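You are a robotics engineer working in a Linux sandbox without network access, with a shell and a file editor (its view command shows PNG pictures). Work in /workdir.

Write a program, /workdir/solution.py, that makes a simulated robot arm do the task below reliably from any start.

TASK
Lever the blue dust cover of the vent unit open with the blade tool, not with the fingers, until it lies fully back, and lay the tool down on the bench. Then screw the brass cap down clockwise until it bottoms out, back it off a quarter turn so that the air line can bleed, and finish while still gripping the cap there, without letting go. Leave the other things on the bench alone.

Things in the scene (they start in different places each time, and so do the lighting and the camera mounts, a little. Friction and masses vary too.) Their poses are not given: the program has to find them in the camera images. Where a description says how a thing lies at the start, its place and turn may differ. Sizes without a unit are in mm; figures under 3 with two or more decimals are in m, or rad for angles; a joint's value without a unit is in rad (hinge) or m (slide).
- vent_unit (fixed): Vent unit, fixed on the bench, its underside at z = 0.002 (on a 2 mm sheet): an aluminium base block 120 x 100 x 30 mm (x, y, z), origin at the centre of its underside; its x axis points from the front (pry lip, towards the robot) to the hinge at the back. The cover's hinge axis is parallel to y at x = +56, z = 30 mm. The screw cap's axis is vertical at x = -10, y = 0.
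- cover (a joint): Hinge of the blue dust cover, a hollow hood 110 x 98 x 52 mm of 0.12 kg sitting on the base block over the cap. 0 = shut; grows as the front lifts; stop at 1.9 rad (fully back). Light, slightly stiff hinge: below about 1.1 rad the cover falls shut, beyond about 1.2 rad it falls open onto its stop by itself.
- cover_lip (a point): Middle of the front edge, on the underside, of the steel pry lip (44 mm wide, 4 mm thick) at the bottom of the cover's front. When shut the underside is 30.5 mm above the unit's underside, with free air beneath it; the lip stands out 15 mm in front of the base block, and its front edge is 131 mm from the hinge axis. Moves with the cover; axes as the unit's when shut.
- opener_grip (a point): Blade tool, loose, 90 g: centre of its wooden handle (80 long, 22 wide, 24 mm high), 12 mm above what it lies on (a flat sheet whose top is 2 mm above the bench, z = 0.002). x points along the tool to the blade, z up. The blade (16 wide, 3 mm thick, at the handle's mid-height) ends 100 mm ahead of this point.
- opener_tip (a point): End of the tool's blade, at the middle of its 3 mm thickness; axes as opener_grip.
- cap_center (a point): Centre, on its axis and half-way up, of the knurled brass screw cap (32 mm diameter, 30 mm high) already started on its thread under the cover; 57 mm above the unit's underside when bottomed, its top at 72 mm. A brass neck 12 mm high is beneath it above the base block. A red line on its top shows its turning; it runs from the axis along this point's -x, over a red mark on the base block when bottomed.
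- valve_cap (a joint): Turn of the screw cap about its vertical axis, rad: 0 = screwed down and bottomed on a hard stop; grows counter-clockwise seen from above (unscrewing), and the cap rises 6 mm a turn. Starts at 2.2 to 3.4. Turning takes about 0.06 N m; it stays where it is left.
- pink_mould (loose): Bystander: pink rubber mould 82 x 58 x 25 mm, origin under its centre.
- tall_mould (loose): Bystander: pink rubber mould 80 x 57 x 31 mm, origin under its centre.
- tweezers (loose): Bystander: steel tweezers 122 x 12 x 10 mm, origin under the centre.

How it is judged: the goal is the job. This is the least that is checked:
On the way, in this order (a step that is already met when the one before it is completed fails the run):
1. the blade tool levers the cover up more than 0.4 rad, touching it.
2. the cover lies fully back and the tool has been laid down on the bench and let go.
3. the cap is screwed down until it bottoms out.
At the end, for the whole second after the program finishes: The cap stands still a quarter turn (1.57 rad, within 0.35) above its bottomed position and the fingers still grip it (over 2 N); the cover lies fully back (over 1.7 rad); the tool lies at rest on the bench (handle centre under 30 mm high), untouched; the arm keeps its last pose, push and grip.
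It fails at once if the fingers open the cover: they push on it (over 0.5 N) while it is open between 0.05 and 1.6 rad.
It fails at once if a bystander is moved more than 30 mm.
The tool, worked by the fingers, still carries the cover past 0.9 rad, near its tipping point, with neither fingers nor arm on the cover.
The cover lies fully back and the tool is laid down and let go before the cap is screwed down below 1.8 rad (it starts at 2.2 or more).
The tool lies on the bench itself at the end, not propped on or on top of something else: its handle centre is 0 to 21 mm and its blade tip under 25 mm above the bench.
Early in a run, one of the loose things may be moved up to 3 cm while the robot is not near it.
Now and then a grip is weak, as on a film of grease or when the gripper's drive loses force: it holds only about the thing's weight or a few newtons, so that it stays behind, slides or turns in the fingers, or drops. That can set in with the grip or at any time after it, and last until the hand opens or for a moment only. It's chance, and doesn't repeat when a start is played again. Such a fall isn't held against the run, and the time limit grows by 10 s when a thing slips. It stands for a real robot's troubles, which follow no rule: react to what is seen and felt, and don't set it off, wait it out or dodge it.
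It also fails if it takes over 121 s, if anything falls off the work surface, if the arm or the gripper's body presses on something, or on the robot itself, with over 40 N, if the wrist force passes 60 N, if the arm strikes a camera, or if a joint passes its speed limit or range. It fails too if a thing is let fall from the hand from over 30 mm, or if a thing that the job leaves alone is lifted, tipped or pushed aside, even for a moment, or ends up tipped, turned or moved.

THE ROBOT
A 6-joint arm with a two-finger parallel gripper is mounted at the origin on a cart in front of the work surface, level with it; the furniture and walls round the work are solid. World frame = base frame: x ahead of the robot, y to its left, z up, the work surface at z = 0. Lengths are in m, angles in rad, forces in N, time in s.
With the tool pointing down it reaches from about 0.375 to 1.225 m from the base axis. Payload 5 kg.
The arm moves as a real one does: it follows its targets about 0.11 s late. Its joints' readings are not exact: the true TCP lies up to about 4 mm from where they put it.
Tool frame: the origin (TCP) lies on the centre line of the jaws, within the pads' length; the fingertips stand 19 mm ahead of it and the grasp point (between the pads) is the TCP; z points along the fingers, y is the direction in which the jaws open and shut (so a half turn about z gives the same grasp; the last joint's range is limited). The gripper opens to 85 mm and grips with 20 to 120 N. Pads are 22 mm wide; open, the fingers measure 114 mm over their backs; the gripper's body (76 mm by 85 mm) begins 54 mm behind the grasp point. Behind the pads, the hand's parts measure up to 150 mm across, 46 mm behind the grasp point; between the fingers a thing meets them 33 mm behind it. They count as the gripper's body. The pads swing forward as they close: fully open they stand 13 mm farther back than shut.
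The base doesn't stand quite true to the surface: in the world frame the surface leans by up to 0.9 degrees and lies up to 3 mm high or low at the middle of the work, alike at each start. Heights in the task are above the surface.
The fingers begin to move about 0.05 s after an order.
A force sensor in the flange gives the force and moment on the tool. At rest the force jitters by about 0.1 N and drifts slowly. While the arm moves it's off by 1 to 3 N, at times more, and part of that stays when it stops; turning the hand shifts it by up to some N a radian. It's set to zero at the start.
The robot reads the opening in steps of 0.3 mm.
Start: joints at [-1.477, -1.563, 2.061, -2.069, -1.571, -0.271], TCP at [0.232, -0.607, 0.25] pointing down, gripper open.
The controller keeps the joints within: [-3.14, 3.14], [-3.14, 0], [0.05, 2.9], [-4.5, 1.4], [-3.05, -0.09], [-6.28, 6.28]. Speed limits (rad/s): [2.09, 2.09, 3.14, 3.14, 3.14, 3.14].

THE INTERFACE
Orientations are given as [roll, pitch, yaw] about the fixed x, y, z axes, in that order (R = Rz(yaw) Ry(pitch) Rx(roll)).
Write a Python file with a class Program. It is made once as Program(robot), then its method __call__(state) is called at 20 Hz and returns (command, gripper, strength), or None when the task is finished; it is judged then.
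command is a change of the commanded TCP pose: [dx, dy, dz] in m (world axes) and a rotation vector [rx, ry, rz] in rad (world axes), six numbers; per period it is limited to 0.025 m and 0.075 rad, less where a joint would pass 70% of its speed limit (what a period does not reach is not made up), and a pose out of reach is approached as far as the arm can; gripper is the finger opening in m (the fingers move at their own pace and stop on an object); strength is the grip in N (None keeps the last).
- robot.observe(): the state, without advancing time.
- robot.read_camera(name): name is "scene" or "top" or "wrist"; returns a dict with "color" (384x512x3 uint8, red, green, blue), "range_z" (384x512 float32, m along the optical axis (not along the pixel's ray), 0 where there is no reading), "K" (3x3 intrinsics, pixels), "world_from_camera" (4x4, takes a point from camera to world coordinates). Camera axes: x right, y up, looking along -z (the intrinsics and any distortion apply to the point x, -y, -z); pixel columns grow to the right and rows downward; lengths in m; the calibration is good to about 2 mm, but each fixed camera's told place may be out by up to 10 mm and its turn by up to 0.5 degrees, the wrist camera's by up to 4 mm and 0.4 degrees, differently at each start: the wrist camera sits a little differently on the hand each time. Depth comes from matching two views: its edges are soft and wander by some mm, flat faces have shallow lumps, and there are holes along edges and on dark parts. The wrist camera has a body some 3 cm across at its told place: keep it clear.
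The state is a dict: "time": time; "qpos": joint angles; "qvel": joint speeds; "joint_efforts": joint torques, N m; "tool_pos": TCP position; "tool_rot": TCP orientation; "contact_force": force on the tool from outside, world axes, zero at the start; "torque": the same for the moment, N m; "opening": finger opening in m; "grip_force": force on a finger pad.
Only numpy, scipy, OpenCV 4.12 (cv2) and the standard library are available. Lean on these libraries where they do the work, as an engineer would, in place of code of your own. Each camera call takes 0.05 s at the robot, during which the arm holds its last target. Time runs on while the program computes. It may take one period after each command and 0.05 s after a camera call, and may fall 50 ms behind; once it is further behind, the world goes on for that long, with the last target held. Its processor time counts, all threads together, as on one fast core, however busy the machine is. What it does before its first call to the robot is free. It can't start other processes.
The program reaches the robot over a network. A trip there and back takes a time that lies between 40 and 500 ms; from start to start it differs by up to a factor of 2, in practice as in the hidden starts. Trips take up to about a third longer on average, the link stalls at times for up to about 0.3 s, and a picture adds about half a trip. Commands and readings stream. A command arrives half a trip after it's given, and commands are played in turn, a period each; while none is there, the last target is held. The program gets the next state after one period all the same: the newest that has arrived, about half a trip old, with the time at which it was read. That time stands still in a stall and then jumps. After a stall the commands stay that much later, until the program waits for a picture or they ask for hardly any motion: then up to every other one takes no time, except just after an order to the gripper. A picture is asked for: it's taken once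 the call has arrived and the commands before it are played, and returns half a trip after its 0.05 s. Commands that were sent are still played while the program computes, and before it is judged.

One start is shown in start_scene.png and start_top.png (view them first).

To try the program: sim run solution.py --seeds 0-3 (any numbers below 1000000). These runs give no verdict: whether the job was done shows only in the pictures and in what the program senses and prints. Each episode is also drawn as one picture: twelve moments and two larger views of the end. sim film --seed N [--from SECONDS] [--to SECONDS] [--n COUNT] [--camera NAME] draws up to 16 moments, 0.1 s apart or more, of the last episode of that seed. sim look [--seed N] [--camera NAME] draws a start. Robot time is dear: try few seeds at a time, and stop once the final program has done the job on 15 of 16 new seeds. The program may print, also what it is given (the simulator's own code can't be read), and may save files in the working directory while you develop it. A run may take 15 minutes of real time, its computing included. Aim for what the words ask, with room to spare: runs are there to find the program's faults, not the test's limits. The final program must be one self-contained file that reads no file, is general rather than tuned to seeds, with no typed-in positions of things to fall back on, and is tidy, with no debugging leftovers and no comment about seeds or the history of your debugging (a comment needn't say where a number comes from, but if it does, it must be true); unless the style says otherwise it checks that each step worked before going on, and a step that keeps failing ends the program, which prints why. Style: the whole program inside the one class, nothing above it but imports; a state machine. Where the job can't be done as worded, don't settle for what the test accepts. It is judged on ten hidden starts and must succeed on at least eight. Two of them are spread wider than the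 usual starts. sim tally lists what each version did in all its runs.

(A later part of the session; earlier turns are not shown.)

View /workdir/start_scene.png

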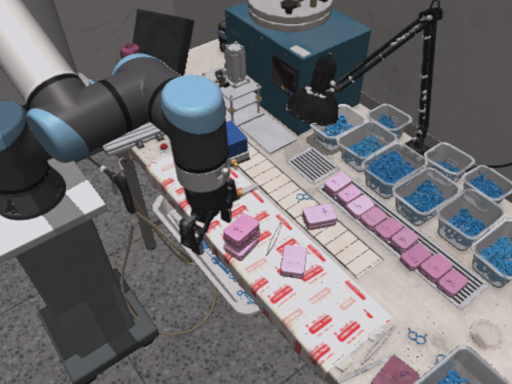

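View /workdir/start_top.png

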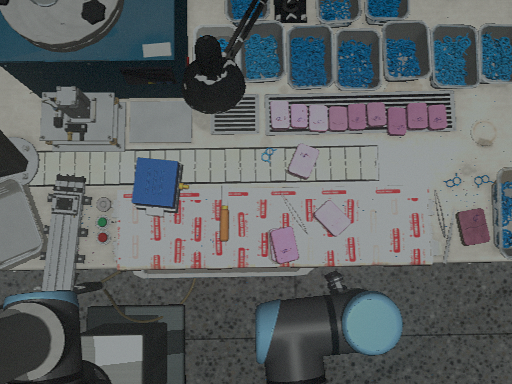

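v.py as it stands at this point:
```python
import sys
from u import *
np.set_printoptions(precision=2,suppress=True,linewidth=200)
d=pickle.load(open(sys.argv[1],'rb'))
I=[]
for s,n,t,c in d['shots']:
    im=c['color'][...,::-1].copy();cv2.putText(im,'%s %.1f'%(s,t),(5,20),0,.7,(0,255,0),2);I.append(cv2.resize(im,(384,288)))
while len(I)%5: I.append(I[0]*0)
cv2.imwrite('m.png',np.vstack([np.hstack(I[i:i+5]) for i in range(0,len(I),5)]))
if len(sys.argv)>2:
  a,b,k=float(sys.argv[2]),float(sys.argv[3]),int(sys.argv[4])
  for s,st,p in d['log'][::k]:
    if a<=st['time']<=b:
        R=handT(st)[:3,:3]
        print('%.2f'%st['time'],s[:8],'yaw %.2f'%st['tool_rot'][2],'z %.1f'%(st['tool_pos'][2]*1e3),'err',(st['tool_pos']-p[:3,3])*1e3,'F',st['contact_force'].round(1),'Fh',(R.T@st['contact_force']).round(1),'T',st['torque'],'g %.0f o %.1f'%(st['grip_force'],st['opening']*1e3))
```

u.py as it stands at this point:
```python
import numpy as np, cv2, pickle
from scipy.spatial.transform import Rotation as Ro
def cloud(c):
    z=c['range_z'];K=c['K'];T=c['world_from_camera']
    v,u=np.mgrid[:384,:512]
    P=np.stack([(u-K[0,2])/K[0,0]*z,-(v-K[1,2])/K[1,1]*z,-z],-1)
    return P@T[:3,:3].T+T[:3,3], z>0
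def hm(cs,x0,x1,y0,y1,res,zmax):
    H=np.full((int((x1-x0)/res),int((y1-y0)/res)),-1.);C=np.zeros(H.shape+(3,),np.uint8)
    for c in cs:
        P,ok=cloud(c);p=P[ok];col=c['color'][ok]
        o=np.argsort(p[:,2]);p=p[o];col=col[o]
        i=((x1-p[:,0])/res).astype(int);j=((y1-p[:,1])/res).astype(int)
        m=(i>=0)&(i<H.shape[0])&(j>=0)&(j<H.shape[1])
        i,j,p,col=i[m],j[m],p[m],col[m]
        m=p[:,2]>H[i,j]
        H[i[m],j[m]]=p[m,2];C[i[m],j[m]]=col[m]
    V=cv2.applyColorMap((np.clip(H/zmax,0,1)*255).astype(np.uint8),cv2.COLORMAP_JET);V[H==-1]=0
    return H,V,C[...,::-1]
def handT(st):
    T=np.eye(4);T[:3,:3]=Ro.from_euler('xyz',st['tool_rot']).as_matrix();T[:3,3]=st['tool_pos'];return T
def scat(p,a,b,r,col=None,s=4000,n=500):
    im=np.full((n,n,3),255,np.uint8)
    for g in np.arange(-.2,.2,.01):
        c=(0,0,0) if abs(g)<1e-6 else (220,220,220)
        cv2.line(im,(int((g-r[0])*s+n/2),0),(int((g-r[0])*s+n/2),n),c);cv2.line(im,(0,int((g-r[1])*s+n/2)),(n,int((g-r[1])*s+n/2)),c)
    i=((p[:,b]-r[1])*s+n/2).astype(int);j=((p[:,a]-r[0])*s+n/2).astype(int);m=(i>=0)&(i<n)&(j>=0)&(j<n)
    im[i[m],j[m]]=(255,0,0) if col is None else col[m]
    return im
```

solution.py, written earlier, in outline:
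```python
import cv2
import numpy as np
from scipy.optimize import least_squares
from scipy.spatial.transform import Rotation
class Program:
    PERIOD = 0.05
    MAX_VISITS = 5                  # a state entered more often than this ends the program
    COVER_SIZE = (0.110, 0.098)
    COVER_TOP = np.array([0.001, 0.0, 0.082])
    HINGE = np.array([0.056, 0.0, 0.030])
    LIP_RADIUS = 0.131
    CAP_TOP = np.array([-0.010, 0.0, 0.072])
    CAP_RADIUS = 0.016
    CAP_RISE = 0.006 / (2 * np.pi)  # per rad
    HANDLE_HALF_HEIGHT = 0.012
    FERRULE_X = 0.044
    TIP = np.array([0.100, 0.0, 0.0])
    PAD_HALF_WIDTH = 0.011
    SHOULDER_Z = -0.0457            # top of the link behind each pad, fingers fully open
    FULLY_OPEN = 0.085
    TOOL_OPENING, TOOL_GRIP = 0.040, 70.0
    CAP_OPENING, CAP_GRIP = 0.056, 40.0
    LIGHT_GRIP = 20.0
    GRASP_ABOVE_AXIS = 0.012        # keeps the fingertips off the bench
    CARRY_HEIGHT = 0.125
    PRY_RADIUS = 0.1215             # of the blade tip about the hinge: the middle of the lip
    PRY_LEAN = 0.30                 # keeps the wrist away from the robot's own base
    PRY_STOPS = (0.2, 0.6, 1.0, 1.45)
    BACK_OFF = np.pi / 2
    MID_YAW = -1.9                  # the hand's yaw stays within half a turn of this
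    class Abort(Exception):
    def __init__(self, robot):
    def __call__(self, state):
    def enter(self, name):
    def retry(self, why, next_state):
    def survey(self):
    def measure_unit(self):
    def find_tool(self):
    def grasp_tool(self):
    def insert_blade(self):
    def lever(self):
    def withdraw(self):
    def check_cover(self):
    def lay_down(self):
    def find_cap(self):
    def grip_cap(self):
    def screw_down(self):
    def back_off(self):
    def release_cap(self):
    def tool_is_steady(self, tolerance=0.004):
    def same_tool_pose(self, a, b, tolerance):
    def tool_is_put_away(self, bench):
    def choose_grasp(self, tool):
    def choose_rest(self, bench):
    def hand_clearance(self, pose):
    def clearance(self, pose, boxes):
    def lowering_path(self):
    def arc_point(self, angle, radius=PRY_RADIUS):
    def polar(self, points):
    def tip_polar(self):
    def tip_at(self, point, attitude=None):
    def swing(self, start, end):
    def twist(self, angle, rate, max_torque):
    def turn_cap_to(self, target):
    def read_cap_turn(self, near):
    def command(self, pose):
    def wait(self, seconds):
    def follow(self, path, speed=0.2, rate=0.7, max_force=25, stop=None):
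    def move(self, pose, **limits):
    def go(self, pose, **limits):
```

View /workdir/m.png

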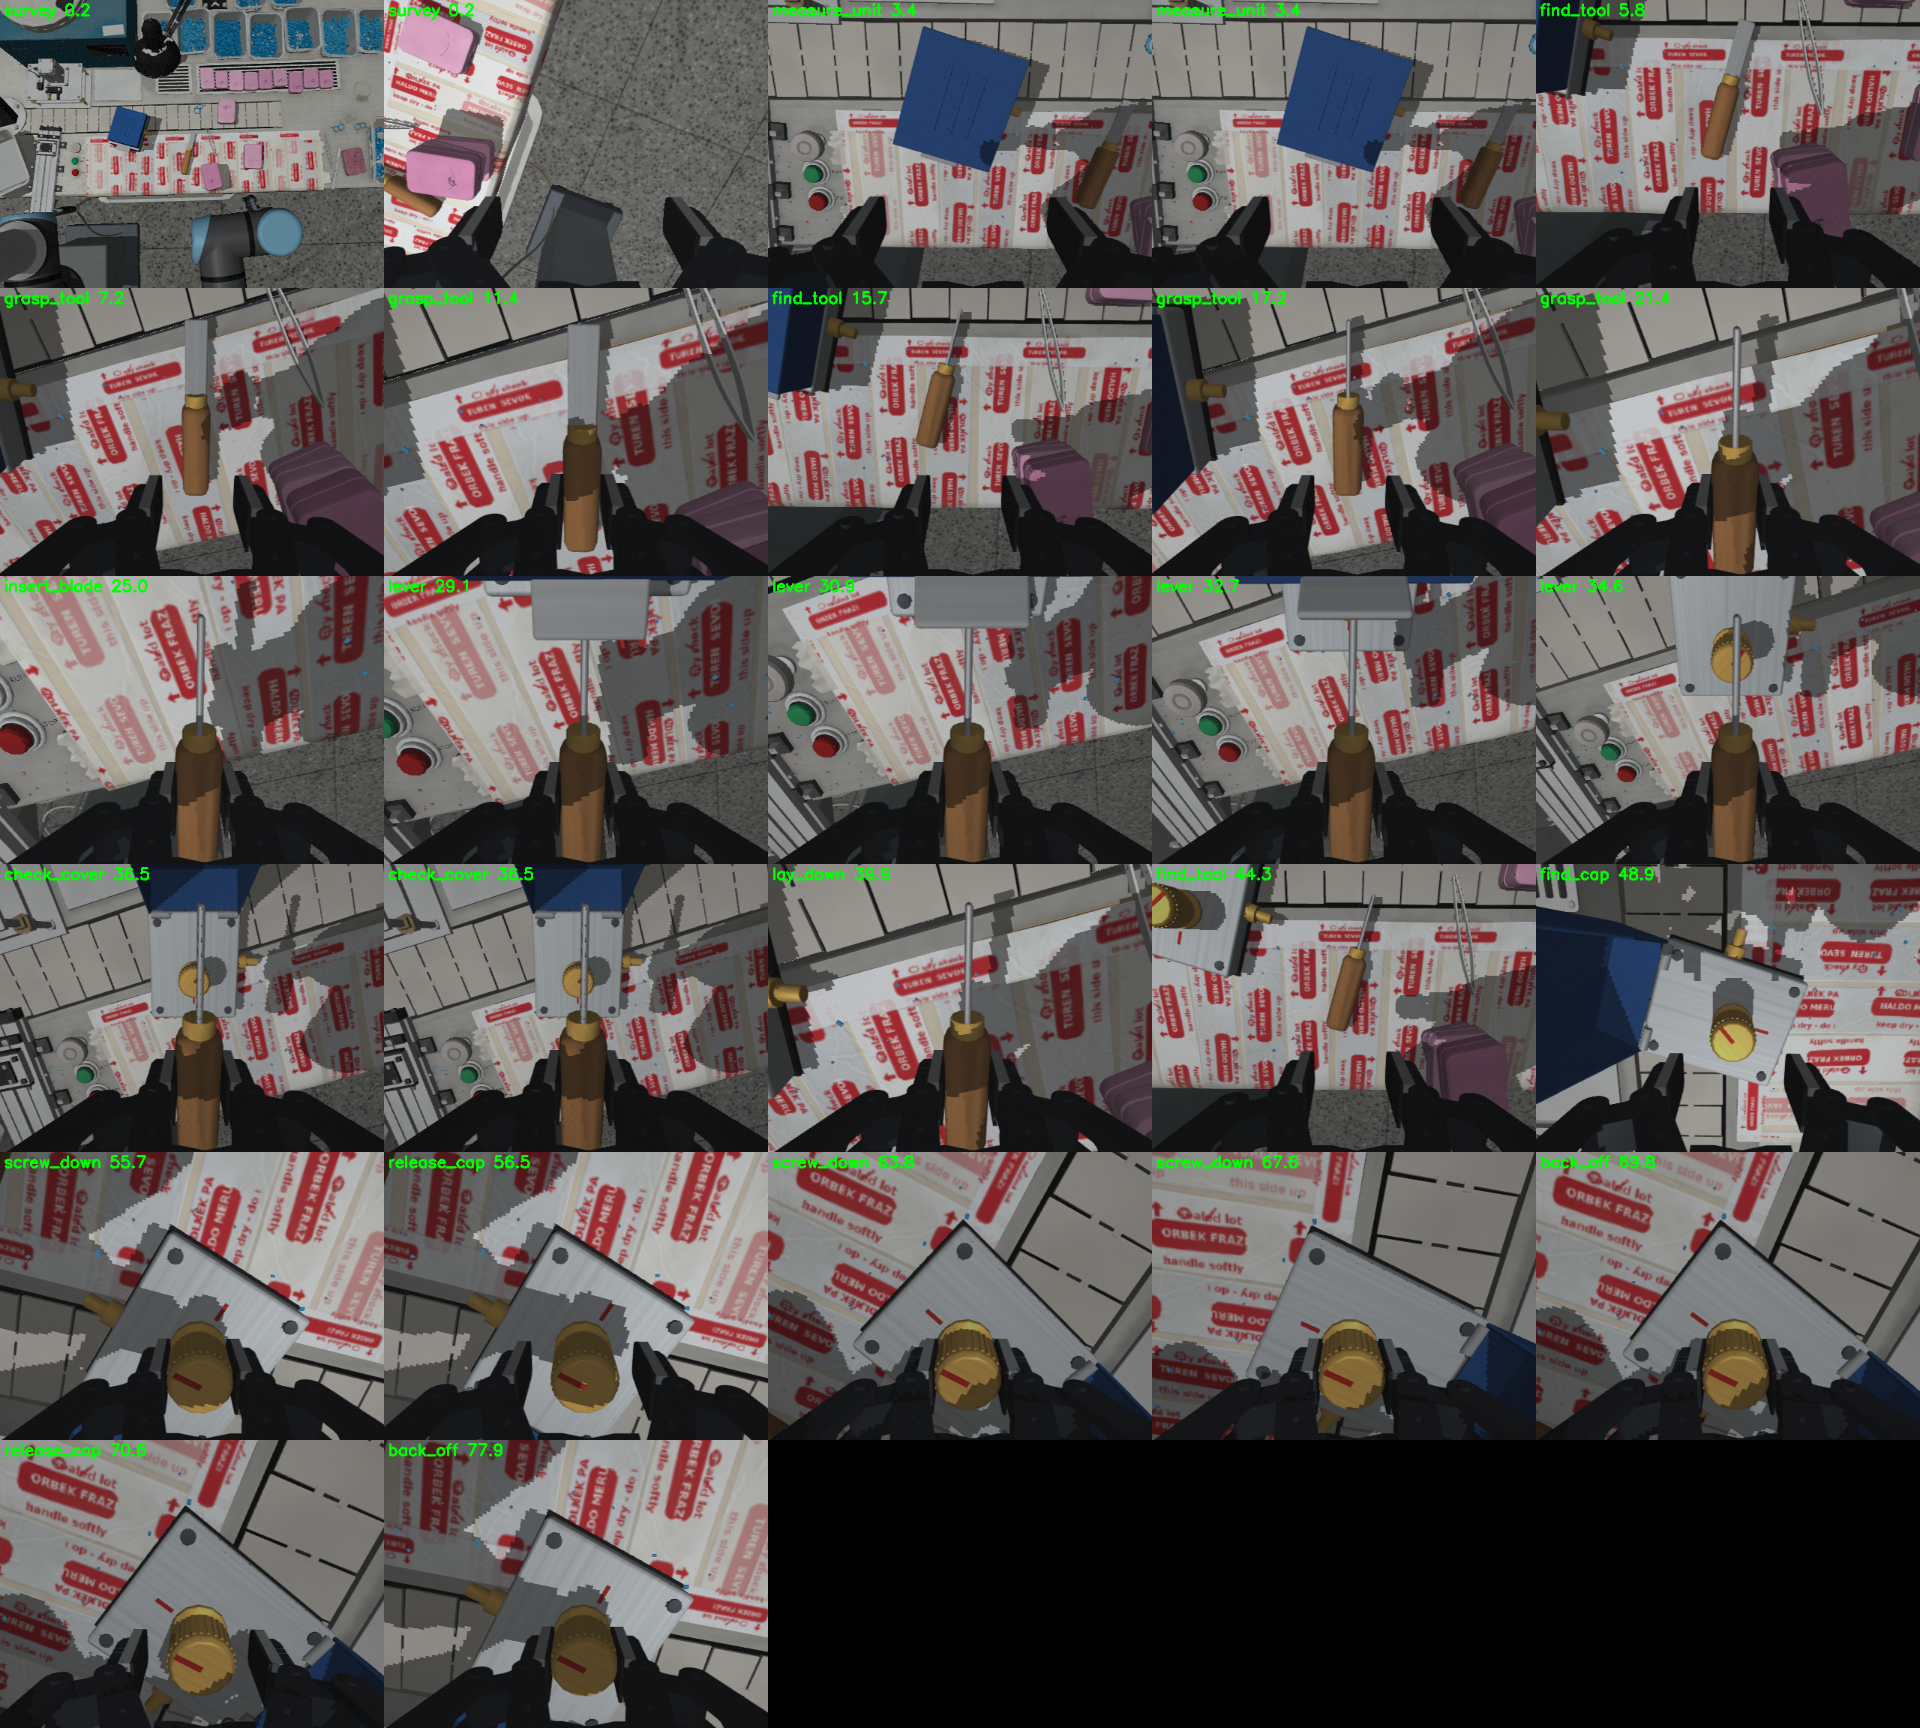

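```bash
cd /workdir; python3 v.py d/r_2184395.pkl 9.5 14 3 | cut -c1-170; cat > a.py <<'E'
from u import *
from solution import Program
np.set_printoptions(precision=4,suppress=True)
class R:
    def read_camera(s,n): return s.c
d=pickle.load(open('d/r_2184395.pkl','rb'));r=R();p=Program(r);p.__dict__.update(d['v'])
I=[]
for s,n,t,c in d['shots']:
  if s in('find_cap','release_cap') or t>77:
    r.c=c;v=p.picture();cap=p.see_cap(v);H=v['hand'];print(s,cap,H[:3,3],p.yaw_of(H))
    Q=p.apply(np.linalg.inv(p.frame(p.cap_top,p.yaw_of(H))),v['points'].reshape(-1,3));col=c['color'].reshape(-1,3)[:,::-1];ok=np.isfinite(Q[:,0]);Q=Q[ok];col=col[ok];Q[:,2]*=-1
    m=abs(Q[:,1])<.003;m2=abs(Q[:,2])<.003
    I.append(np.vstack([scat(Q[m],0,2,(0,.01),col[m],s=9000,n=450),scat(Q[m2],0,1,(0,0),col[m2],s=9000,n=450),cv2.resize(c['color'][170:380,160:370,::-1],(450,450))]))
cv2.imwrite('m.png',np.hstack(I))
E
python3 a.py
```

View /workdir/m.png

```text
9.62 grasp_to yaw -0.28 z 25.5 err [-0.02  0.01  3.65] F [-0.   2.  -0.2] Fh [-0.5 -1.9  0.3] T [-0.12 -0.29 -0.01] g 0 o 40.0
9.80 grasp_to yaw -0.28 z 22.5 err [-0.03  0.02  0.57] F [0.4 1.9 0.1] Fh [-0.1 -1.9 -0. ] T [-0.11 -0.29 -0.01] g 0 o 40.0
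9.97 grasp_to yaw -0.28 z 21.9 err [-0.01  0.01  0.02] F [ 0.5  1.8 -0. ] Fh [-0.  -1.8  0. ] T [-0.1  -0.28 -0.  ] g 0 o 40.0
10.10 grasp_to yaw -0.28 z 21.9 err [-0.   -0.    0.01] F [-0.2  2.3 -0.3] Fh [-0.7 -2.2  0.4] T [-0.11 -0.29 -0.01] g 0 o 40.0
10.26 grasp_to yaw -0.28 z 21.9 err [-0.   -0.01  0.01] F [ 0.1  2.  -0. ] Fh [-0.4 -1.9  0.1] T [-0.12 -0.29 -0.  ] g 0 o 22.8
10.41 grasp_to yaw -0.28 z 22.1 err [ 0.15 -0.24  0.25] F [0.4 2.6 4.5] Fh [-1.  -2.6 -4.4] T [ 0.   -0.14 -0.02] g 69 o 20.4
10.56 grasp_to yaw -0.28 z 22.0 err [ 0.07 -0.12 -0.98] F [ 0.3  2.3 -1. ] Fh [-0.1 -2.3  1. ] T [-0.11 -0.32 -0.01] g 14 o 21.8
10.71 grasp_to yaw -0.28 z 21.9 err [ 0.02 -0.05 -6.9 ] F [0.5 2.1 0.3] Fh [-0.1 -2.1 -0.3] T [-0.11 -0.28 -0.01] g 6 o 21.8
10.88 grasp_to yaw -0.28 z 22.2 err [ -0.05   0.07 -15.23] F [-0.3  1.7 -1. ] Fh [-0.5 -1.5  1.1] T [-0.15 -0.3  -0.  ] g 6 o 21.8
11.02 grasp_to yaw -0.28 z 25.5 err [ -0.08   0.09 -16.13] F [-0.2  1.8 -1.1] Fh [-0.5 -1.7  1.2] T [-0.11 -0.3   0.01] g 5 o 21.8
11.16 grasp_to yaw -0.28 z 32.3 err [-0.04  0.06 -9.55] F [ 0.1  2.7 -0.8] Fh [-0.5 -2.7  0.9] T [-0.06 -0.32 -0.02] g 4 o 21.8
11.32 grasp_to yaw -0.28 z 39.6 err [ 0.03 -0.02 -2.27] F [-0.4  1.8 -1.1] Fh [-0.7 -1.6  1.2] T [-0.07 -0.3  -0.01] g 6 o 21.8
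11.45 lay_down yaw -0.28 z 41.6 err [-0.07 -0.45 -0.59] F [-0.   1.7 -1.3] Fh [-0.3 -1.6  1.3] T [-0.11 -0.31 -0.01] g 6 o 21.2
11.98 lay_down yaw -0.28 z 41.9 err [-1.74 -6.49 -5.11] F [ 0.2  1.7 -1.3] Fh [-0.1 -1.7  1.4] T [-0.12 -0.33  0.  ] g 6 o 20.7
12.14 lay_down yaw -0.28 z 42.0 err [ -5.05 -18.87 -14.84] F [ 0.   1.7 -1.8] Fh [-0.2 -1.6  1.9] T [-0.18 -0.3   0.01] g 6 o 20.7
12.29 lay_down yaw -0.28 z 45.4 err [ -6.14 -23.97 -18.15] F [-2.  -0.9 10.8] Fh [ -3.3   1.5 -10.5] T [-0.6   0.78  0.14] g 20 o 4.9
12.44 lay_down yaw -0.28 z 53.3 err [ -3.91 -14.86 -11.53] F [ 0.9  1.7 -0.5] Fh [ 0.5 -1.9  0.4] T [-0.07 -0.28 -0.01] g 0 o 0.0
12.59 lay_down yaw -0.28 z 61.1 err [-1.22 -4.85 -3.7 ] F [-0.2  1.2 -1. ] Fh [-0.4 -1.2  1. ] T [-0.04 -0.29 -0.01] g 0 o 0.0
12.75 lay_down yaw -0.28 z 64.5 err [-0.09 -0.54 -0.33] F [ 0.6  2.1 -0.2] Fh [ 0.  -2.2  0.2] T [-0.05 -0.29 -0.01] g 0 o 0.0
12.89 lay_down yaw -0.28 z 64.8 err [ 0.   -0.05 -6.58] F [-0.2  2.3 -0.1] Fh [-0.8 -2.1  0.3] T [-0.09 -0.28 -0.  ] g 0 o 0.0
13.05 lay_down yaw -0.28 z 64.8 err [ -0.01  -0.   -23.4 ] F [ 0.2  1.9 -0.7] Fh [-0.2 -1.9  0.7] T [-0.1  -0.29 -0.  ] g 0 o 0.0
13.20 lay_down yaw -0.28 z 68.0 err [ -0.12   0.13 -26.84] F [ 0.3  1.8 -1.8] Fh [ 0.1 -1.8  1.8] T [-0.09 -0.3  -0.01] g 0 o 0.0
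13.35 lay_down yaw -0.28 z 81.3 err [ -0.05   0.06 -13.49] F [ 0.3  2.2 -1.6] Fh [-0.  -2.2  1.6] T [-0.09 -0.28 -0.01] g 0 o 0.0
13.47 lay_down yaw -0.28 z 91.3 err [ 0.12 -0.16 -3.55] F [ 0.7  2.1 -0.2] Fh [ 0.2 -2.2  0.2] T [-0.09 -0.27 -0.01] g 0 o 0.0
13.65 lay_down yaw -0.28 z 94.7 err [ 0.06 -0.08 -0.08] F [ 0.4  2.3 -0.6] Fh [-0.2 -2.3  0.6] T [-0.09 -0.28  0.  ] g 0 o 0.0
13.78 lay_down yaw -0.28 z 94.8 err [ 0.   -0.01  0.01] F [ 0.6  2.3 -1.1] Fh [ 0.1 -2.3  1.1] T [-0.08 -0.28 -0.  ] g 0 o 0.0
13.95 lay_down yaw -0.28 z 94.8 err [-0.   -0.01  0.01] F [ 0.3  2.2 -1.1] Fh [-0.1 -2.2  1.2] T [-0.09 -0.28 -0.  ] g 0 o 9.5
find_cap [ 0.5147 -0.2394  0.071 ] [ 0.515  -0.2372  0.1236] -1.5707903269274173
release_cap [ 0.5122 -0.2385  0.0701] [ 0.5137 -0.2385  0.058 ] -2.8900534296941136
release_cap [ 0.5135 -0.2351  0.0687] [ 0.5147 -0.2394  0.0567] 1.939508784601627
back_off [ 0.512  -0.2387  0.07  ] [ 0.5158 -0.238   0.0583] -2.9481412747341955
```

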